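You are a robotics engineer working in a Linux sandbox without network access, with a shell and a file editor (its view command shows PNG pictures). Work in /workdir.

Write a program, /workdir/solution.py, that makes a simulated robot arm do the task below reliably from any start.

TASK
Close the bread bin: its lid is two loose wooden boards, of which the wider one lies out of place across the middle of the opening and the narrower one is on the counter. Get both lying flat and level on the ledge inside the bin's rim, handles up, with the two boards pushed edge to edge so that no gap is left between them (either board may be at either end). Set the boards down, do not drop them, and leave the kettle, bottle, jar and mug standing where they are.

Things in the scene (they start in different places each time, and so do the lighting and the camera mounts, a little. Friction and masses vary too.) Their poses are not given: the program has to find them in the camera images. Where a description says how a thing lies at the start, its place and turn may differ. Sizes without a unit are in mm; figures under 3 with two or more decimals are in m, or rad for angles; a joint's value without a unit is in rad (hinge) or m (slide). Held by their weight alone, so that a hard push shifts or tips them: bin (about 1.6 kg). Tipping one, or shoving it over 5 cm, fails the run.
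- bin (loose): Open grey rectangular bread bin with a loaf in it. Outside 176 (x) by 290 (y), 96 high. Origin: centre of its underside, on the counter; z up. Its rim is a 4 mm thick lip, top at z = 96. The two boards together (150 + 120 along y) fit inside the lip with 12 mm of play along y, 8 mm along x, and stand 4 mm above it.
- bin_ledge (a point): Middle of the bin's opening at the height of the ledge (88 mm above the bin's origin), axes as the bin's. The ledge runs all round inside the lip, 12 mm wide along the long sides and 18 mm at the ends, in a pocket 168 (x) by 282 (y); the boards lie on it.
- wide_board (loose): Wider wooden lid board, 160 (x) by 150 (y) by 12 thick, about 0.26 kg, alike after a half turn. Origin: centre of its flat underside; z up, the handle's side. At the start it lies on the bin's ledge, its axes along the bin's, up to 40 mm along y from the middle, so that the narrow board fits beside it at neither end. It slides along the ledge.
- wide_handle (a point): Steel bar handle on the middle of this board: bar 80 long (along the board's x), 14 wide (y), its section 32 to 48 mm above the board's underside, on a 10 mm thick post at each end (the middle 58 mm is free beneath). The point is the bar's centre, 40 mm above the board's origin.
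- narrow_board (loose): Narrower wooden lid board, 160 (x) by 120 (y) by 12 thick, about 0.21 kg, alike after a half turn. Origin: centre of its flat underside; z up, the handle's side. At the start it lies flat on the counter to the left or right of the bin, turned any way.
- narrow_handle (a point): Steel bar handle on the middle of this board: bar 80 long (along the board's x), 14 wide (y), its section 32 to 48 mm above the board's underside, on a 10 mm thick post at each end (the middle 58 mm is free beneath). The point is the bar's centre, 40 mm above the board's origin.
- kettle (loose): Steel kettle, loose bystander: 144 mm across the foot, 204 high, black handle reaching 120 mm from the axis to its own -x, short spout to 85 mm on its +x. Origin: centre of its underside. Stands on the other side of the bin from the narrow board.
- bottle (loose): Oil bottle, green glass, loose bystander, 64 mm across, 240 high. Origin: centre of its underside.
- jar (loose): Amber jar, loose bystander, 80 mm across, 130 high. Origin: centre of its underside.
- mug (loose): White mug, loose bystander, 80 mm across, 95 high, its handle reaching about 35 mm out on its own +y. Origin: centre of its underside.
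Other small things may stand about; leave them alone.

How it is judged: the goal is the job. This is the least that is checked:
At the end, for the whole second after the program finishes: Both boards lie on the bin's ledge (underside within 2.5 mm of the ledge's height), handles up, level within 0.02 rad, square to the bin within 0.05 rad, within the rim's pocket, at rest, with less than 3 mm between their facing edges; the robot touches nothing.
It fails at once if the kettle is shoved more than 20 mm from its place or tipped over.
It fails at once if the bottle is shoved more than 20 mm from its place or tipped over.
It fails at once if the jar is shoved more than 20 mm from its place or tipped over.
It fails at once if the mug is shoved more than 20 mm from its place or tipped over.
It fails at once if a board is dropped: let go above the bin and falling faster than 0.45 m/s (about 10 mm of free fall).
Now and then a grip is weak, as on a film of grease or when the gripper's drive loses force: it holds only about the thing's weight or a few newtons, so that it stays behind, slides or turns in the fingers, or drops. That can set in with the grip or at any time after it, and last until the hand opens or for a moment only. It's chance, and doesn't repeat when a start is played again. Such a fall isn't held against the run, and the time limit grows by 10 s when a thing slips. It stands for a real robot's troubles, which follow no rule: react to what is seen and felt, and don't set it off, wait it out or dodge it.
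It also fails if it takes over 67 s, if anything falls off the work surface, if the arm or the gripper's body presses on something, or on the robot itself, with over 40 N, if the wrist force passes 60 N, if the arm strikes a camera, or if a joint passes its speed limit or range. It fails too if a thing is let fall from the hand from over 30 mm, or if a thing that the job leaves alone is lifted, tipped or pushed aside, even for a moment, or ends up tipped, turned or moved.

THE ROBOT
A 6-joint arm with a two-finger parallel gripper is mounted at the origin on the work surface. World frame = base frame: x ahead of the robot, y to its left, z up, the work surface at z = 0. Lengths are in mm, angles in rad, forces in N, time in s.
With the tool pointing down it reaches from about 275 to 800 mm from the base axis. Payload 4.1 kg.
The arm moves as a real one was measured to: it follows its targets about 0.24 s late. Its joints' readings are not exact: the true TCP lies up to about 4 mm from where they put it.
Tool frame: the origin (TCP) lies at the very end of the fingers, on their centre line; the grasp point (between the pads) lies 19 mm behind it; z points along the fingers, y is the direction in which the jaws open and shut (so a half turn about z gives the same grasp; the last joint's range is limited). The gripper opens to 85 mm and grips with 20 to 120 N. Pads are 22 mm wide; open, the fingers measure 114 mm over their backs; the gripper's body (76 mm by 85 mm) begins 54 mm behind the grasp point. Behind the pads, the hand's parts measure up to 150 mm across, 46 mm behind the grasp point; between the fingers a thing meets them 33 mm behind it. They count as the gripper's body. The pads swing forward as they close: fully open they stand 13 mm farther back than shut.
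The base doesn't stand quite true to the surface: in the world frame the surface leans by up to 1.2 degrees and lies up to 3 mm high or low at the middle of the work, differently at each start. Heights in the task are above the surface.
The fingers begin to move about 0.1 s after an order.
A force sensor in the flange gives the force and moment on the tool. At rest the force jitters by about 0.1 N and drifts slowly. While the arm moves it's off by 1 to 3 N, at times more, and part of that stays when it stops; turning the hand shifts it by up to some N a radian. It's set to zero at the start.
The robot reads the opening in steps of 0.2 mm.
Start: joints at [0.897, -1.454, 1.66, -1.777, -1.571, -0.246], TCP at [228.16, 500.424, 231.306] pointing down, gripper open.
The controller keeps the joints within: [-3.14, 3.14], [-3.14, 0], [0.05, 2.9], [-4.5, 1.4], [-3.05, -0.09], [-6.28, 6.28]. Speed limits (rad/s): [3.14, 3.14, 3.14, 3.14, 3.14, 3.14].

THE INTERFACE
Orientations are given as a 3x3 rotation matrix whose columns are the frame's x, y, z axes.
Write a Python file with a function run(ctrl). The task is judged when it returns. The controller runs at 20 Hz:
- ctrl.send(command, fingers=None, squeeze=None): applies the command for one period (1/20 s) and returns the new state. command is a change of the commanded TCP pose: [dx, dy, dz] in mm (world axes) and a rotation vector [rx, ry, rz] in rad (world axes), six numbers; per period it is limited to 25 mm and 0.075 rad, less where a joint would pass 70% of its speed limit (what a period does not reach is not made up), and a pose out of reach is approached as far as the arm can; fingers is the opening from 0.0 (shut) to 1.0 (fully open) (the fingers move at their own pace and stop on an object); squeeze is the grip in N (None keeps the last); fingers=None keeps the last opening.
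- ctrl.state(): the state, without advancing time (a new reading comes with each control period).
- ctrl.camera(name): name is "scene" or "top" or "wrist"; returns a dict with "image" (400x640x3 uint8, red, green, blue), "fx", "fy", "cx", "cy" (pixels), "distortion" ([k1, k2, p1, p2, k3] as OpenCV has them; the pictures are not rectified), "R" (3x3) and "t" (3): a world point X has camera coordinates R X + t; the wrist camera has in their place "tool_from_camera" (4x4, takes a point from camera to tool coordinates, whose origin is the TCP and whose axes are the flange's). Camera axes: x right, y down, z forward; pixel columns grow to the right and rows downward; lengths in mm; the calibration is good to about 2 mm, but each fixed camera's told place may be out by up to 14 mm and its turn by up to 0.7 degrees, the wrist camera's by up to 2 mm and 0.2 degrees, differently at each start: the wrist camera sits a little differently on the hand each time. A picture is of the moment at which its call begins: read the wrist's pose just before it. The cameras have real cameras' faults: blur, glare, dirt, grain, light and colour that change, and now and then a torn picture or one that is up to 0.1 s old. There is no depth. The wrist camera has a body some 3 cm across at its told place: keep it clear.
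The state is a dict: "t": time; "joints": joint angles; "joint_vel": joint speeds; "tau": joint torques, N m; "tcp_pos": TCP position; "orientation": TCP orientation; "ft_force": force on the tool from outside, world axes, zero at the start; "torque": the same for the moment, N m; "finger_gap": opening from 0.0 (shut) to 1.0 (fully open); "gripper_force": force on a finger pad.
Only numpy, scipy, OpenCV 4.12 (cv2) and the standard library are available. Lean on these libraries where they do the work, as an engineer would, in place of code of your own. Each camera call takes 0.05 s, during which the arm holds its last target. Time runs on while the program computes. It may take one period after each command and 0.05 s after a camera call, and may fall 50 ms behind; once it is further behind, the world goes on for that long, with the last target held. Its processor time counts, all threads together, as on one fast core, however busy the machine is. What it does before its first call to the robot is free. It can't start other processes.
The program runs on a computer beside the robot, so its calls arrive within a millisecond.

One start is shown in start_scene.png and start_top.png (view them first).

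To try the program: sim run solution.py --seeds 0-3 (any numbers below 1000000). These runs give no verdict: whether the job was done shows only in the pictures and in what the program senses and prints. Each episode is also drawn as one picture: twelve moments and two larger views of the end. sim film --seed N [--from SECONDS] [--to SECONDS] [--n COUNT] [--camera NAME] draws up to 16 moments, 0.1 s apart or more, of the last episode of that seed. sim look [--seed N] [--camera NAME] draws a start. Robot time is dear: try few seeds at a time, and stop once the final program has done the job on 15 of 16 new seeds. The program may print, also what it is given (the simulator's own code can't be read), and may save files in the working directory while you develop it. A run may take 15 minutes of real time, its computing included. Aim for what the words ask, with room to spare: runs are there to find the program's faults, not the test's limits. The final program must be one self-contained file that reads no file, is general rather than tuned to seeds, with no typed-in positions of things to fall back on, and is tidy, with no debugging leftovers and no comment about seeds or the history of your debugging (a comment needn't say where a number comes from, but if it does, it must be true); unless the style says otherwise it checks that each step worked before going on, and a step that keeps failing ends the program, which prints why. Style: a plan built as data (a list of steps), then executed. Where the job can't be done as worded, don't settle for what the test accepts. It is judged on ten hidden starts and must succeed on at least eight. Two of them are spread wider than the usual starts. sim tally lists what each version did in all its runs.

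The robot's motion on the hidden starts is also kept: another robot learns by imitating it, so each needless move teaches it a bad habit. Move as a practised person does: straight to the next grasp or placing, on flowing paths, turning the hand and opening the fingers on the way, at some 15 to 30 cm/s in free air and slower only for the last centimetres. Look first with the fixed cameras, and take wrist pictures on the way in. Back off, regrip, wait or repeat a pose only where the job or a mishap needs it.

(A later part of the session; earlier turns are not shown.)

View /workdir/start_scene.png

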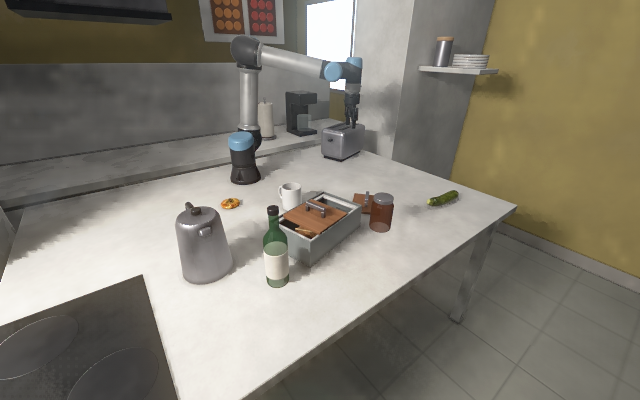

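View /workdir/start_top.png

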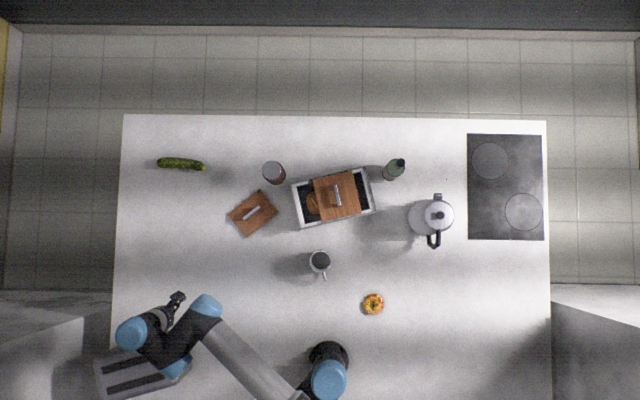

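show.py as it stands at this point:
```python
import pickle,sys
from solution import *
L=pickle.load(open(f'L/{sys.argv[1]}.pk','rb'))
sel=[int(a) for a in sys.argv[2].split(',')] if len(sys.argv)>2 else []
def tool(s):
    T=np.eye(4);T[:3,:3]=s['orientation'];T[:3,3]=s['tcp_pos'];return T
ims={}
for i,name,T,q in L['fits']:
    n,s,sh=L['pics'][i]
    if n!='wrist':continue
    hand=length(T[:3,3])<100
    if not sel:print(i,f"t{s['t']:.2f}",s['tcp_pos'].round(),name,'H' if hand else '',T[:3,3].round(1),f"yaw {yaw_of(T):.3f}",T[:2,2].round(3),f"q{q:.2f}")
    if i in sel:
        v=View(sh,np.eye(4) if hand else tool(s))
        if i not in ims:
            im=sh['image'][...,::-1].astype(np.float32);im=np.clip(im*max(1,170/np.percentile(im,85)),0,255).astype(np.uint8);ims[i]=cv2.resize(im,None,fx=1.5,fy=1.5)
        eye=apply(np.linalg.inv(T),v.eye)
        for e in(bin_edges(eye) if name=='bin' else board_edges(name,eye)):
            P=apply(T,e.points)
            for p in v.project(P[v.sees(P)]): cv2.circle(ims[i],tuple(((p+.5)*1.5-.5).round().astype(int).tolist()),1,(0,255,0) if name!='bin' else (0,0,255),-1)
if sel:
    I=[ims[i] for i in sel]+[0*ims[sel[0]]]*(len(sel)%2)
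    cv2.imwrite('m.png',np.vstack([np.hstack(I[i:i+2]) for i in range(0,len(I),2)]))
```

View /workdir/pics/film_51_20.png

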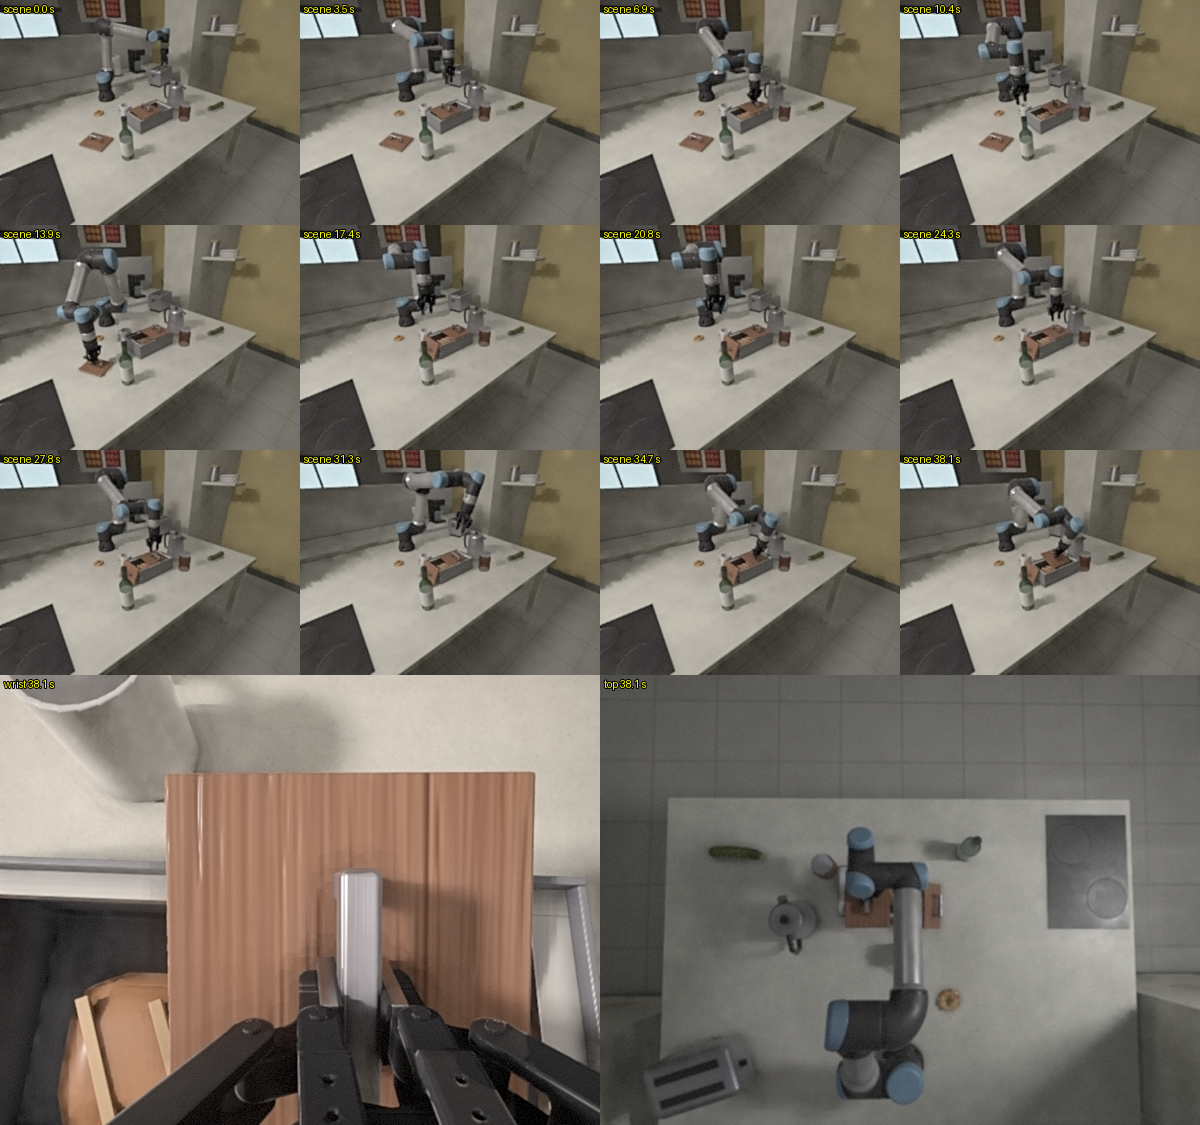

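```bash
cd /workdir && cat -n solution.py | sed -n 900,1200p; cat wrap.py inj_low.py; cat dropy verb; python3 show.py 2175425 | tail -80
```

```text
   900	
   901	        robot.follow(route, OPEN_GAP, watch, every=3)
   902	        if with_bin:
   903	            if not bins_from_board:
   904	                raise Mishap("the wrist camera does not show the bin")
   905	            self.bin = self.boards[name] @ median_pose(bins_from_board[-5:])
   906	            self.rough.discard("bin")
   907	        robot.settle(6.0)
   908	
   909	    def grip(self, name):
   910	        """Close on the bar, which centres and squares the board, and see how it then sits in the hand."""
   911	        robot = self.robot
   912	        robot.wait(lambda: robot.gap < 2 * BAR_Y + 3, 1.0, gap=0.0, squeeze=SQUEEZE)
   913	        robot.wait(lambda: robot.grips_firmly, 0.2)
   914	        if not robot.holds_bar:
   915	            raise Mishap(f"the fingers missed the {name} board's bar")
   916	        view, seated = robot.look(), self.seated(name)
   917	        expected = pose(between(view.tool, self.boards[name])[:3, 3] * FREE_BETWEEN_PADS[:3], np.pi * X)
   918	        fit = fit_board(view, name, view.tool @ expected, (8, 3), AT_KNOWN_HEIGHT if seated else JUST_GRIPPED,
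   919	                        self.others(name))
   920	        seen = between(view.tool, fit.pose) if fit.quality > GOOD_FIT else expected
   921	        error = change(expected, seen) * FREE_BETWEEN_PADS
   922	        if abs(error[4]) < 0.04:
   923	            error[4] = 0
   924	        self.hold = changed(expected, error)
   925	        self.at_grip = self.hold, seen
   926	        self.boards[name] = view.tool @ self.hold
   927	        if name == "wide" and seated:
   928	            self.bin = pose(error[0] * view.tool[:3, 0]) @ self.bin
   929	            self.see_bin_side(view)
   930	
   931	    def put_in_place(self, name):
   932	        """Set the held board on the ledge."""
   933	        place = self.place_for(name)
   934	        if self.seated(name):
   935	            self.slide(place)
   936	        else:
   937	            self.carry(place, fresh_grip=True)
   938	            place = self.place_for(name)
   939	        off = change(place, self.robot.tool @ self.hold)
   940	        if length(off[:2]) > 4 or off[2] > BOARD_TOP - 2:
   941	            raise Mishap(f"the {name} board did not land in the bin's pocket")
   942	        self.boards[name] = pose([off[0], off[1], 0]) @ place
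   943	
   944	    def push_together(self):
   945	        """Slide the narrow board along the ledge until it has met the wide one."""
   946	        robot, along = self.robot, self.end * self.bin[:3, 1]
   947	        seam = max(self.inner_edge("wide") - self.inner_edge("narrow"), 0)
   948	        start = pose(0.3 * Z) @ robot.target
   949	        robot.send(start)
   950	        robot.follow(make_route(start, pose((seam + PUSH_THROUGH) * along) @ start), press=along, overrun=PUSH_THROUGH)
   951	        travel = change(start, robot.tool)[:3] @ along
   952	        self.boards["narrow"] = pose(travel * along) @ self.boards["narrow"]
   953	        self.boards["wide"] = pose(max(travel - seam, 0) * along) @ self.boards["wide"]
   954	        if travel < seam - 2:
   955	            raise Mishap("the narrow board stuck short of the wide one")
   956	
   957	    def press_home(self):
   958	        """Rest the narrow board on the ledge; if it rests too high it has caught on the lip."""
   959	        self.lower()
   960	        if self.height_over_ledge() > LANDING_TOLERANCE:
   961	            self.boards["narrow"] = self.robot.tool @ self.hold
   962	            raise Mishap("the narrow board rests above the ledge")
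   963	
   964	    def release(self, name):
   965	        """Let go, and see that the board stays where it was put."""
   966	        self.open_hand()
   967	        for _ in range(2):
   968	            view = self.robot.look()
   969	            fit = fit_board(view, name, self.boards[name], (8, 3), AT_KNOWN_HEIGHT, self.others(name))
   970	            if fit.quality > 0.55 and length(change(fit.pose, self.boards[name])[:2]) < 4.5:
   971	                if name == "wide":
   972	                    self.see_bin_side(view)
   973	                return
   974	        raise Mishap(f"the {name} board is not where it was put")
   975	
   976	    def inspect(self):
   977	        """Draw the hand up and away, and check the lid from above."""
   978	        self.rise_over(self.bin[:3, 3], self.bin[2, 3] + 240, facing(self.bin, self.robot.target))
   979	        for _ in range(4):
   980	            self.see_lid(self.robot.look())
   981	            if self.closed():
   982	                return
   983	        raise Mishap("the lid is not shut")
   984	
   985	    def put_down(self):
   986	        """Free the hand after a mishap: a board still held goes down to the ledge or back to where it lay."""
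   987	        if self.hold is not None and self.robot.holds_bar:
   988	            if self.seated(self.in_work):
   989	                self.lower()
   990	                off = change(self.boards[self.in_work], self.robot.tool @ self.hold)
   991	                self.boards[self.in_work] = pose([off[0], off[1], 0]) @ self.boards[self.in_work]
   992	            else:
   993	                self.note_slip(self.see_slip(self.robot.look()))
   994	                if not self.resting():
   995	                    self.carry(self.boards[self.in_work], fresh_grip=False)
   996	        self.open_hand()
   997	
   998	    def look_again(self, slipped):
   999	        """Find the board that was being worked on: after a slip from right here if it lies below the hand,
  1000	        else from high above the hand, the bin or the board's old place."""
  1001	        robot, name = self.robot, self.in_work
  1002	        if np.isfinite(self.seam):
  1003	            return
  1004	        if slipped and length(change(robot.tool, self.boards[name])[:2]) < 25:
  1005	            robot.settle(2.0)
  1006	            fit = fit_board(robot.look(), name, self.boards[name], (12, 5, 3), self.doubt_for(name), self.others(name))
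  1007	            if fit.quality > SURE_FIT and abs(change(fit.pose, self.boards[name])[2]) < 4:
  1008	                self.boards[name] = fit.pose
  1009	                return
  1010	        places = [robot.target[:3, 3], self.bin[:3, 3], self.boards[name][:3, 3]]
  1011	        ignore = 4.5 if slipped and name == "narrow" else 0.0
  1012	        for point in places if slipped else places[1:]:
  1013	            self.rise_over(point, OVER_ALL_Z, robot.target)
  1014	            for _ in range(2):
  1015	                view = robot.look()
  1016	                if name not in self.see_lid(view, ignore):
  1017	                    return
  1018	                fit = search_board(view, name, self.others(name))
  1019	                if fit.quality > GOOD_FIT:
  1020	                    self.note_board(name, fit.pose)
  1021	                    self.see_lid(view, ignore)
  1022	                    return
  1023	        raise Mishap(f"the {name} board cannot be found lying handle up")
  1024	
  1025	
  1026	# ---------------------------------------------------------------- the plan
  1027	
  1028	Step = namedtuple("Step", "action arguments tries", defaults=[(), 4])
  1029	
  1030	SLIDE_WIDE = [
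  1031	    Step(Job.reach, ("wide",)),
  1032	    Step(Job.grip, ("wide",)),
  1033	    Step(Job.put_in_place, ("wide",)),
  1034	    Step(Job.release, ("wide",)),
  1035	]
  1036	FETCH_NARROW = [
  1037	    Step(Job.reach, ("narrow",)),
  1038	    Step(Job.grip, ("narrow",)),
  1039	]
  1040	LAY_NARROW = [
  1041	    Step(Job.put_in_place, ("narrow",)),
  1042	]
  1043	SHUT = [
  1044	    Step(Job.push_together),
  1045	    Step(Job.press_home),
  1046	    Step(Job.release, ("narrow",)),
  1047	    Step(Job.inspect),
  1048	]
  1049	
  1050	
  1051	def make_plan(job):
  1052	    """The steps that are still needed, going by what is known of the scene."""
  1053	    if not job.boards:
  1054	        return [Step(Job.survey)]
  1055	    if job.closed():
  1056	        return []
  1057	    narrow_in = job.seated("narrow")
  1058	    wide_ready = job.seated("wide") and (narrow_in or job.play_for_narrow() > 3)
  1059	    return ([] if wide_ready else SLIDE_WIDE) + FETCH_NARROW + ([] if narrow_in else LAY_NARROW) + SHUT
  1060	
  1061	
  1062	def make_recovery(job, mishap):
  1063	    """The steps that follow a mishap, before the job is planned anew."""
  1064	    if job.in_work is None:
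  1065	        return []
  1066	    return [Step(Job.put_down), Step(Job.look_again, (isinstance(mishap, Slip),), tries=2)]
  1067	
  1068	
  1069	def run(ctrl):
  1070	    job, failures = Job(ctrl), Counter()
  1071	    plan = make_plan(job)
  1072	    while plan:
  1073	        step, plan = plan[0], plan[1:]
  1074	        try:
  1075	            step.action(job, *step.arguments)
  1076	        except Mishap as mishap:
  1077	            name = step.action.__name__
  1078	            failures[name] += 1
  1079	            print(f"{job.robot.state['t']:.1f} s, {name}: {mishap}")
  1080	            if failures[name] >= step.tries:
  1081	                print(f"Giving up: {name} has failed {failures[name]} times.")
  1082	                return
  1083	            plan = make_recovery(job, mishap)
  1084	        plan = plan or make_plan(job)
  1085	    print("The lid is shut.")

import pickle,os,time,sys
_run=run
_fe=fit_edges
LOG={'fits':[],'pics':[],'st':[],'ev':[]}
def fit_edges(view,ef,guess,reaches,doubt,boards):
    F=_fe(view,ef,guess,reaches,doubt,boards)
    LOG['fits'].append((len(LOG['pics'])-1,getattr(ef,'args',('bin',))[0],F.pose,F.quality));return F
class Proxy:
    def __init__(s,c):s.c=c
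    def state(s):return s.c.state()
    def send(s,cmd,f=None,q=None):
        f=inject(s,cmd,f)
        r=s.c.send(cmd,f,q);LOG['st'].append((np.array(cmd),f,r));return r
    def camera(s,n):
        st=s.c.state();r=s.c.camera(n);LOG['pics'].append((n,st,r));return r
def inject(s,cmd,f):return f
def _wrap(fn):
    def w(job,*a):
        LOG['job']=job;t0=job.robot.state['t'];LOG['cur']=(fn.__name__,a)
        try:return fn(job,*a)
        finally:
            o=''
            if job.bin is not None:
                o=' '.join(f"{n[0]}{job.in_bin(T)[:3,3].round(1).tolist()} y{yaw_of(job.in_bin(T)):.3f} t{tilt_of(job.in_bin(T)):.3f}" for n,T in job.boards.items())
            if fn.__name__ in('put_in_place','press_home') and job.hold is not None:o+=f" LAND {job.in_bin(job.robot.tool@job.hold)[2,3]-88:.1f} hold {job.hold[:3,3].round(1)}"
            if fn.__name__=='inspect':o+=f' seam {job.seam:.1f}'
            LOG['ev'].append((t0,job.robot.state['t'],fn.__name__,a,o))
            if VERB or fn.__name__ in('inspect','look_again','put_in_place','press_home'):print(f"{job.robot.state['t']:.2f} {fn.__name__}{a} {o}")
    w.__name__=fn.__name__;return w
VERB=int(open('verb').read())
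_W={n:_wrap(getattr(Job,n)) for n in('survey','reach','grip','put_in_place','release','push_together','press_home','inspect','put_down','look_again')}
for n,w in _W.items():setattr(Job,n,w)
for L in(SLIDE_WIDE,FETCH_NARROW,LAY_NARROW,SHUT):L[:]=[s._replace(action=_W[s.action.__name__]) for s in L]
def run(ctrl):
    try:_run(Proxy(ctrl))
    finally:
        j=LOG.pop('job');LOG['bin']=j.bin;LOG['boards']=j.boards
        k=f"{int(time.time()*10)%10**7}";pickle.dump(LOG,open(f'L/{k}.pk','wb'));print('log',k)

_I={'n':0};CARRY_Z=104.;SPEED=150.
def inject(s,cmd,f):
    global CARRY_Z,SPEED
    j=LOG.get('job')
    if j and j.in_work=='narrow' and j.hold is not None and LOG['cur'][0]=='put_in_place' and _I['n']<3:
        p=j.in_bin(j.robot.tool@j.hold)[:3,3]
        if _I['n'] or (p[2]>90 and abs(p[1])<float(open('dropy').read())):
            if not _I['n']:print('DROP at',p.round())
            _I['n']+=1;CARRY_Z=150.;SPEED=290.;return 0.4
    return f
192
0
34 t21.81 [ 510. -314.  275.] narrow  [ 585.8 -164.5  143.5] yaw 0.046 [ 0. -0.] q0.40
34 t21.81 [ 510. -314.  275.] narrow  [501.8 -52.3  74.7] yaw 3.128 [-0.  0.] q0.32
34 t21.81 [ 510. -314.  275.] narrow  [ 565.3 -131.4   76.4] yaw 0.217 [0.013 0.742] q0.69
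34 t21.81 [ 510. -314.  275.] narrow  [ 561.6 -219.    60.9] yaw 1.611 [ 0.035 -0.585] q0.25
34 t21.81 [ 510. -314.  275.] narrow  [ 586.  -172.8  151.1] yaw 0.423 [ 0.51  -0.011] q0.54
34 t21.81 [ 510. -314.  275.] narrow  [493.3 -37.6  45. ] yaw -3.065 [0.196 0.058] q0.35
34 t21.81 [ 510. -314.  275.] narrow  [550.8 -96.5  52.1] yaw 0.032 [ 0.02  -0.917] q0.98
34 t21.81 [ 510. -314.  275.] wide  [546.4 128.6  89.1] yaw 0.035 [-0.  0.] q0.00
34 t21.81 [ 510. -314.  275.] narrow  [550.8 -97.3  53.5] yaw 0.030 [ 0.02  -0.917] q0.99
34 t21.81 [ 510. -314.  275.] bin  [544.   58.9   1.1] yaw 0.020 [0. 0.] q0.90
35 t23.62 [541.  46. 274.] wide  [548.6 131.4  88.6] yaw 0.046 [-0.  0.] q0.89
36 t23.82 [545.  92. 263.] wide  [548.8 131.6  89.2] yaw 0.043 [-0.  0.] q0.86
37 t24.02 [547. 118. 237.] wide  [548.9 131.7  89.1] yaw 0.038 [-0.  0.] q0.86
38 t24.22 [549. 128. 198.] wide  [548.7 131.7  88.2] yaw 0.035 [-0.  0.] q0.84
39 t24.42 [549. 131. 160.] wide  [548.3 131.4  88.2] yaw 0.035 [-0.  0.] q0.83
40 t25.22 [549. 132. 111.] wide  [548.1 129.7  87.4] yaw 0.036 [-0.01 -0.  ] q0.81
41 t25.52 [548. 132. 114.] wide  [547.8 129.7  91.4] yaw 0.036 [-0.006 -0.   ] q0.81
42 t25.82 [548. 131. 147.] wide  [547.7 129.  122.7] yaw 0.036 [-0.024 -0.001] q0.84
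43 t26.12 [545. 126. 167.] wide  [544.1 124.3 143.2] yaw 0.036 [-0.028 -0.001] q0.90
44 t26.42 [542. 122. 147.] wide  [541.  120.4 123.6] yaw 0.036 [-0.015 -0.001] q0.89
45 t27.27 [541. 122. 117.] wide  [538.8 114.1  89.1] yaw 0.026 [0. 0.] q0.79
46 t27.32 [541. 122. 117.] wide  [539.9 114.2  89.1] yaw 0.026 [0. 0.] q0.73
47 t28.92 [518.  59. 275.] wide  [539.7 119.   89.1] yaw 0.036 [0. 0.] q0.43
47 t28.92 [518.  59. 275.] narrow  [550.8 -97.3  53.5] yaw 0.030 [ 0.02  -0.917] q0.01
47 t28.92 [518.  59. 275.] bin  [551.6  47.5   4. ] yaw 0.030 [0. 0.] q0.92
47 t28.92 [518.  59. 275.] wide  [543.  122.6  51.3] yaw 0.029 [-0. -0.] q0.57
47 t28.92 [518.  59. 275.] wide  [632.  222.4  -7. ] yaw 1.527 [0. 0.] q0.18
47 t28.92 [518.  59. 275.] wide  [543.1 122.6  51.6] yaw 0.028 [-0. -0.] q0.57
47 t28.92 [518.  59. 275.] wide  [596.6 217.8  34.8] yaw 1.551 [0. 0.] q0.22
47 t28.92 [518.  59. 275.] wide  [545.4 123.7  53.7] yaw 0.058 [0.383 0.026] q0.80
47 t28.92 [518.  59. 275.] wide  [630.1 222.7  -4.7] yaw 1.562 [0.063 0.067] q0.19
47 t28.92 [518.  59. 275.] wide  [543.  120.   59.5] yaw 0.033 [-0.148  0.01 ] q0.72
47 t28.92 [518.  59. 275.] wide  [626.6 221.2  98.8] yaw 1.502 [-0.018  0.54 ] q0.18
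47 t28.92 [518.  59. 275.] wide  [543.1 119.2  64.6] yaw 0.044 [-0.202  0.021] q0.76
47 t28.92 [518.  59. 275.] wide  [585.4 212.4  56.5] yaw 1.778 [0.711 0.184] q0.16
47 t28.92 [518.  59. 275.] wide  [542.9 131.1  44.4] yaw 0.015 [0.164 0.096] q0.77
47 t28.92 [518.  59. 275.] wide  [550.5 217.   45.5] yaw 1.669 [0.988 0.113] q0.16
47 t28.92 [518.  59. 275.] wide  [545.7 102.4  48.2] yaw 0.030 [0.134 0.659] q0.59
47 t28.92 [518.  59. 275.] wide  [659.1 200.   14.6] yaw 1.618 [-0.698 -0.109] q0.37
47 t28.92 [518.  59. 275.] wide  [545.4 102.4  51.3] yaw 0.036 [0.21  0.666] q0.69
47 t28.92 [518.  59. 275.] wide  [659.2 199.8  14.6] yaw 1.616 [-0.699 -0.11 ] q0.33
47 t28.92 [518.  59. 275.] wide  [547.7 121.4  63.6] yaw 0.052 [ 0.444 -0.014] q0.70
47 t28.92 [518.  59. 275.] wide  [636.6 187.5  46.7] yaw 1.609 [0.012 0.678] q0.13
47 t28.92 [518.  59. 275.] wide  [547.6 121.5  63.5] yaw 0.053 [ 0.442 -0.016] q0.70
47 t28.92 [518.  59. 275.] wide  [620.8 156.3 138. ] yaw 1.650 [-0.009  0.727] q0.19
47 t28.92 [518.  59. 275.] wide  [544.5 123.9  56.8] yaw -0.036 [-0.039 -0.144] q0.61
47 t28.92 [518.  59. 275.] wide  [627.8 226.9 -19.4] yaw 1.554 [ 0.152 -0.12 ] q0.19
47 t28.92 [518.  59. 275.] wide  [619.7 121.3  80.5] yaw 0.024 [0.205 0.31 ] q0.35
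47 t28.92 [518.  59. 275.] wide  [630.2 231.8  13. ] yaw 1.632 [0.109 0.406] q0.21
47 t28.92 [518.  59. 275.] wide  [546.5 121.3  59.5] yaw 0.035 [0.383 0.026] q0.67
47 t28.92 [518.  59. 275.] narrow  [550.8 -97.3  53.5] yaw 0.030 [ 0.02  -0.917] q0.01
47 t28.92 [518.  59. 275.] bin  [551.8  46.7   4.1] yaw 0.027 [0. 0.] q0.90
48 t29.92 [539.  75. 275.] wide  [542.4 120.2  76.8] yaw -3.114 [0.383 0.026] q0.69
49 t30.12 [549.  83. 275.] wide  [541.5 120.4  81.8] yaw -3.120 [0.383 0.026] q0.81
50 t30.32 [557.  90. 276.] wide  [541.2 120.7  85. ] yaw -3.119 [0.383 0.026] q0.76
51 t30.52 [564.  95. 284.] wide  [541.1 121.   87.1] yaw -3.119 [0.383 0.026] q0.71
52 t30.72 [571. 101. 293.] wide  [540.1 119.4  43.5] yaw -3.118 [0.383 0.026] q0.90
53 t30.92 [579. 108. 297.] wide  [539.4 119.4  40.9] yaw -3.118 [0.383 0.026] q0.82
54 t31.12 [586. 114. 294.] wide  [540.  119.6  41.2] yaw -3.120 [0.383 0.026] q0.84
55 t31.32 [592. 118. 286.] wide  [540.8 119.9  42.5] yaw -3.122 [0.383 0.026] q0.86
56 t31.52 [596. 122. 269.] wide  [541.9 119.8  44.8] yaw -3.122 [0.383 0.026] q0.91
57 t31.72 [598. 123. 247.] wide  [543.4 120.   47.8] yaw -3.123 [0.383 0.026] q0.86
58 t31.92 [599. 124. 227.] wide  [545.6 120.4  53. ] yaw -3.133 [0.383 0.026] q0.75
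59 t32.12 [598. 124. 211.] wide  [547.9 120.8  57.5] yaw -3.134 [0.383 0.026] q0.77
60 t32.32 [598. 124. 199.] wide  [551.8 121.4  65.3] yaw -3.127 [0.383 0.026] q0.77
61 t32.52 [597. 124. 189.] wide  [551.6 121.4  64.8] yaw -3.127 [0.383 0.026] q0.78
62 t32.72 [596. 124. 180.] wide  [551.1 122.1  63.9] yaw -3.120 [0.383 0.026] q0.72
63 t32.92 [592. 123. 164.] wide  [550.5 122.6  62.8] yaw -3.114 [0.383 0.026] q0.70
64 t33.12 [581. 123. 135.] wide  [549.9 122.5  62.2] yaw -3.113 [0.383 0.026] q0.81
65 t34.02 [559. 122.  84.] wide  [550.1 123.4  63.1] yaw -3.114 [0.332 0.025] q0.92
66 t34.32 [559. 122.  88.] wide  [551.7 123.5  71. ] yaw -3.112 [0.214 0.021] q0.90
67 t34.47 [559. 123. 100.] wide  [550.8 123.5  83.8] yaw -3.112 [0.22  0.022] q0.89
68 t34.77 [559. 122.  95.] wide  [551.3 123.5  78.1] yaw -3.112 [0.208 0.022] q0.89
69 t35.07 [559. 123. 126.] wide  [550.7 123.6 110.9] yaw -3.112 [0.229 0.022] q0.89
70 t35.37 [559. 123. 163.] wide  [550.7 123.6 148.2] yaw -3.113 [0.265 0.023] q0.95
71 t35.67 [560. 122. 155.] wide  [551.2 123.4 138.8] yaw -3.113 [0.291 0.024] q0.98
72 t35.97 [560. 122. 117.] wide  [550.8 123.3 101.2] yaw -3.114 [0.313 0.024] q0.98
73 t36.22 [560. 122.  98.] wide  [552.8 123.4  82.4] yaw -3.113 [0.262 0.023] q0.98
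74 t36.37 [560. 122.  98.] wide  [553.  123.5  82.5] yaw -3.113 [0.26  0.023] q0.98
75 t36.67 [560. 122.  97.] wide  [552.9 123.4  82. ] yaw -3.113 [0.257 0.023] q0.98
```

```bash
cd /workdir && python3 show.py 2175425 | grep -E " (bin|wide) " | head -60; python3 - <<'E'
import pickle
L=pickle.load(open('L/2175425.pk','rb'))
for e in L['ev']:print(round(e[0],1),round(e[1],1),*e[2:])
E
```

```bash
cd /workdir && python3 show.py 2175425 31,34,35,47 >/dev/null; cat show.py
```

View /workdir/m.png

```text
2 t3.73 [488. 108. 238.] wide  [552.7  36.3  86.5] yaw 0.054 [0. 0.] q0.92
2 t3.73 [488. 108. 238.] bin  [553.2  73.4   0.8] yaw 0.018 [0. 0.] q0.91
3 t3.92 [503.  87. 238.] wide  [551.2  40.2  90.3] yaw 0.033 [-0.  0.] q0.99
3 t3.92 [503.  87. 238.] bin  [551.1  72.9   1.8] yaw 0.028 [-0. -0.] q0.96
4 t4.12 [520.  73. 234.] wide  [551.2  38.1  90.7] yaw 0.045 [-0.  0.] q0.99
4 t4.12 [520.  73. 234.] bin  [ 5.525e+02  7.000e+01 -4.000e-01] yaw 0.027 [-0.  0.] q0.87
5 t4.33 [534.  61. 226.] wide  [550.8  39.5  90.2] yaw 0.037 [-0.  0.] q1.00
5 t4.33 [534.  61. 226.] bin  [5.51e+02 7.15e+01 5.00e-01] yaw 0.031 [ 0. -0.] q0.97
6 t4.53 [543.  50. 212.] wide  [550.4  39.2  90. ] yaw 0.038 [-0.  0.] q1.00
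6 t4.53 [543.  50. 212.] bin  [550.7  70.9  -0.6] yaw 0.032 [ 0. -0.] q0.99
7 t4.72 [549.  43. 193.] wide  [550.1  38.8  89.1] yaw 0.040 [-0.  0.] q1.00
7 t4.72 [549.  43. 193.] bin  [550.4  70.4  -1.4] yaw 0.032 [ 0. -0.] q1.00
8 t4.92 [551.  40. 171.] wide  [549.8  38.7  89.2] yaw 0.041 [-0.  0.] q0.99
8 t4.92 [551.  40. 171.] bin  [550.1  70.1  -2. ] yaw 0.033 [-0.  0.] q1.00
9 t5.12 [551.  39. 149.] wide  [549.5  38.5  88.7] yaw 0.040 [-0.  0.] q0.95
9 t5.12 [551.  39. 149.] bin  [549.8  69.8  -2.5] yaw 0.032 [-0.  0.] q1.00
10 t5.88 [550.  39. 112.] wide  [549.3  37.   89.1] yaw 0.040 [-0.  0.] q1.00
10 t5.88 [550.  39. 112.] bin  [549.4  71.3   1.1] yaw 0.033 [-0.  0.] q1.00
11 t7.88 [548. 133. 110.] wide  [547.7 130.8  89.1] yaw 0.036 [ 0. -0.] q0.83
11 t7.88 [548. 133. 110.] bin  [550.5  70.3   1.1] yaw 0.033 [ 0. -0.] q1.00
30 t17.62 [526. -74. 274.] wide  [546.4 128.6  89.1] yaw 0.035 [-0.  0.] q0.92
30 t17.62 [526. -74. 274.] bin  [549.   70.8   3.4] yaw 0.029 [0. 0.] q0.91
31 t17.86 [525. -74. 275.] wide  [546.7 128.5  89.1] yaw 0.034 [-0.  0.] q0.92
31 t17.86 [525. -74. 275.] bin  [549.1  70.7   3.6] yaw 0.029 [0. 0.] q0.90
32 t19.30 [526.  65. 275.] wide  [548.6 131.3  89.1] yaw 0.037 [-0.  0.] q0.92
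32 t19.30 [526.  65. 275.] bin  [551.3  74.3   3.3] yaw 0.026 [0. 0.] q0.92
33 t19.49 [526.  66. 275.] wide  [548.6 131.3  89.1] yaw 0.036 [-0.  0.] q0.92
33 t19.49 [526.  66. 275.] bin  [551.3  74.2   3.3] yaw 0.027 [0. 0.] q0.96
34 t21.81 [ 510. -314.  275.] wide  [546.4 128.6  89.1] yaw 0.035 [-0.  0.] q0.00
34 t21.81 [ 510. -314.  275.] bin  [542.7  58.8   1.1] yaw 0.036 [0. 0.] q0.95
34 t21.81 [ 510. -314.  275.] wide  [546.4 128.6  89.1] yaw 0.035 [-0.  0.] q0.00
34 t21.81 [ 510. -314.  275.] bin  [544.   58.9   1.1] yaw 0.020 [0. 0.] q0.90
35 t23.62 [541.  46. 274.] wide  [548.6 131.4  88.6] yaw 0.046 [-0.  0.] q0.89
36 t23.82 [545.  92. 263.] wide  [548.8 131.6  89.2] yaw 0.043 [-0.  0.] q0.86
37 t24.02 [547. 118. 237.] wide  [548.9 131.7  89.1] yaw 0.038 [-0.  0.] q0.86
38 t24.22 [549. 128. 198.] wide  [548.7 131.7  88.2] yaw 0.035 [-0.  0.] q0.84
39 t24.42 [549. 131. 160.] wide  [548.3 131.4  88.2] yaw 0.035 [-0.  0.] q0.83
40 t25.22 [549. 132. 111.] wide  [548.1 129.7  87.4] yaw 0.036 [-0.01 -0.  ] q0.81
41 t25.52 [548. 132. 114.] wide  [547.8 129.7  91.4] yaw 0.036 [-0.006 -0.   ] q0.81
42 t25.82 [548. 131. 147.] wide  [547.7 129.  122.7] yaw 0.036 [-0.024 -0.001] q0.84
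43 t26.12 [545. 126. 167.] wide  [544.1 124.3 143.2] yaw 0.036 [-0.028 -0.001] q0.90
44 t26.42 [542. 122. 147.] wide  [541.  120.4 123.6] yaw 0.036 [-0.015 -0.001] q0.89
45 t27.27 [541. 122. 117.] wide  [538.8 114.1  89.1] yaw 0.026 [0. 0.] q0.79
46 t27.32 [541. 122. 117.] wide  [539.9 114.2  89.1] yaw 0.026 [0. 0.] q0.73
47 t28.92 [518.  59. 275.] wide  [539.7 119.   89.1] yaw 0.036 [0. 0.] q0.43
47 t28.92 [518.  59. 275.] bin  [551.6  47.5   4. ] yaw 0.030 [0. 0.] q0.92
47 t28.92 [518.  59. 275.] wide  [543.  122.6  51.3] yaw 0.029 [-0. -0.] q0.57
47 t28.92 [518.  59. 275.] wide  [632.  222.4  -7. ] yaw 1.527 [0. 0.] q0.18
47 t28.92 [518.  59. 275.] wide  [543.1 122.6  51.6] yaw 0.028 [-0. -0.] q0.57
47 t28.92 [518.  59. 275.] wide  [596.6 217.8  34.8] yaw 1.551 [0. 0.] q0.22
47 t28.92 [518.  59. 275.] wide  [545.4 123.7  53.7] yaw 0.058 [0.383 0.026] q0.80
47 t28.92 [518.  59. 275.] wide  [630.1 222.7  -4.7] yaw 1.562 [0.063 0.067] q0.19
47 t28.92 [518.  59. 275.] wide  [543.  120.   59.5] yaw 0.033 [-0.148  0.01 ] q0.72
47 t28.92 [518.  59. 275.] wide  [626.6 221.2  98.8] yaw 1.502 [-0.018  0.54 ] q0.18
47 t28.92 [518.  59. 275.] wide  [543.1 119.2  64.6] yaw 0.044 [-0.202  0.021] q0.76
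47 t28.92 [518.  59. 275.] wide  [585.4 212.4  56.5] yaw 1.778 [0.711 0.184] q0.16
47 t28.92 [518.  59. 275.] wide  [542.9 131.1  44.4] yaw 0.015 [0.164 0.096] q0.77
47 t28.92 [518.  59. 275.] wide  [550.5 217.   45.5] yaw 1.669 [0.988 0.113] q0.16
47 t28.92 [518.  59. 275.] wide  [545.7 102.4  48.2] yaw 0.030 [0.134 0.659] q0.59
47 t28.92 [518.  59. 275.] wide  [659.1 200.   14.6] yaw 1.618 [-0.698 -0.109] q0.37
0.0 0.0 survey () w[-1.0, -34.5, 88.0] y0.007 t0.000 n[-22.5, -386.2, -0.0] y0.494 t0.000
0.0 5.5 reach ('wide',) w[-2.0, -31.5, 88.0] y0.008 t0.000 n[-24.3, -385.6, -2.6] y0.484 t0.000
5.5 5.9 grip ('wide',) w[-1.2, -31.5, 88.0] y0.007 t0.000 n[-22.9, -385.6, -2.6] y0.484 t0.000
5.9 7.7 put_in_place ('wide',) w[0.4, 62.9, 88.0] y0.000 t0.000 n[-22.9, -385.6, -2.6] y0.484 t0.000 LAND -1.2 hold [-0.7  0.  22.5]
7.7 7.9 release ('wide',) w[-0.7, 62.9, 88.0] y0.000 t0.000 n[-24.0, -385.6, -2.6] y0.484 t0.000
7.9 13.3 reach ('narrow',) w[-0.7, 62.9, 88.0] y0.000 t0.000 n[-28.3, -381.6, 2.8] y0.496 t0.000
13.3 13.6 grip ('narrow',) w[-0.7, 62.9, 88.0] y0.000 t0.000 n[-28.2, -381.6, 3.4] y0.496 t0.000
13.6 16.3 put_in_place ('narrow',) w[-0.7, 62.9, 88.0] y0.000 t0.000 n[-28.2, -381.6, 3.4] y0.496 t0.000 LAND 16.2 hold [ 0.   0.  21.8]
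16.3 16.3 put_down () w[-0.7, 62.9, 88.0] y0.000 t0.000 n[-28.2, -381.6, 3.4] y0.496 t0.000
16.3 21.8 look_again (True,) w[6.3, 69.6, 88.0] y-0.001 t0.000 n[2.4, -156.3, 52.4] y-0.006 t1.160
21.8 24.9 reach ('wide',) w[8.6, 72.6, 87.1] y-0.001 t0.000 n[2.4, -156.3, 52.4] y-0.006 t1.160
24.9 25.2 grip ('wide',) w[8.0, 72.6, 86.3] y-0.000 t0.000 n[2.4, -156.3, 52.4] y-0.006 t1.160
25.2 27.1 put_in_place ('wide',) w[0.4, 63.0, 88.0] y-0.000 t0.000 n[2.4, -156.3, 52.4] y-0.006 t1.160 LAND 4.4 hold [-0.7  0.  23.3]
27.1 27.3 release ('wide',) w[0.4, 63.0, 88.0] y-0.000 t0.000 n[2.4, -156.3, 52.4] y-0.006 t1.160
27.3 27.4 put_down () w[0.4, 63.0, 88.0] y-0.000 t0.000 n[2.4, -156.3, 52.4] y-0.006 t1.160
27.4 28.9 look_again (False,) w[-4.0, 77.4, 52.6] y0.032 t0.394 n[-4.5, -143.6, 52.4] y0.003 t1.160
28.9 33.7 reach ('wide',) w[1.3, 75.6, 62.4] y-0.005 t0.394 n[-4.5, -143.6, 52.4] y0.003 t1.160
33.7 34.0 grip ('wide',) w[0.7, 75.5, 62.1] y-0.005 t0.339 n[-4.5, -143.6, 52.4] y0.003 t1.160
34.0 34.5 put_in_place ('wide',) w[0.7, 75.5, 62.1] y-0.005 t0.339 n[-4.5, -143.6, 52.4] y0.003 t1.160 LAND -6.3 hold [ 0.2  0.  18.2]
34.5 36.2 put_down () w[0.7, 75.5, 62.1] y-0.005 t0.339 n[-4.5, -143.6, 52.4] y0.003 t1.160
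36.2 36.4 put_down () w[0.7, 75.5, 62.1] y-0.005 t0.339 n[-4.5, -143.6, 52.4] y0.003 t1.160
36.4 36.7 put_down () w[0.7, 75.5, 62.1] y-0.005 t0.339 n[-4.5, -143.6, 52.4] y0.003 t1.160
36.7 36.8 put_down () w[0.7, 75.5, 62.1] y-0.005 t0.339 n[-4.5, -143.6, 52.4] y0.003 t1.160
```

```text
import pickle,sys
from solution import *
L=pickle.load(open(f'L/{sys.argv[1]}.pk','rb'))
sel=[int(a) for a in sys.argv[2].split(',')] if len(sys.argv)>2 else []
def tool(s):
    T=np.eye(4);T[:3,:3]=s['orientation'];T[:3,3]=s['tcp_pos'];return T
ims={}
for i,name,T,q in L['fits']:
    n,s,sh=L['pics'][i]
    if n!='wrist':continue
    hand=length(T[:3,3])<100
    if not sel:print(i,f"t{s['t']:.2f}",s['tcp_pos'].round(),name,'H' if hand else '',T[:3,3].round(1),f"yaw {yaw_of(T):.3f}",T[:2,2].round(3),f"q{q:.2f}")
    if i in sel:
        v=View(sh,np.eye(4) if hand else tool(s))
        if i not in ims:
            im=sh['image'][...,::-1].astype(np.float32);im=np.clip(im*max(1,170/np.percentile(im,85)),0,255).astype(np.uint8);ims[i]=cv2.resize(im,None,fx=1.5,fy=1.5)
        eye=apply(np.linalg.inv(T),v.eye)
        for e in(bin_edges(eye) if name=='bin' else board_edges(name,eye)):
            P=apply(T,e.points)
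            for p in v.project(P[v.sees(P)]): cv2.circle(ims[i],tuple(((p+.5)*1.5-.5).round().astype(int).tolist()),1,(0,255,0) if name!='bin' else (0,0,255),-1)
if sel:
    I=[ims[i] for i in sel]+[0*ims[sel[0]]]*(len(sel)%2)
    cv2.imwrite('m.png',np.vstack([np.hstack(I[i:i+2]) for i in range(0,len(I),2)]))
```

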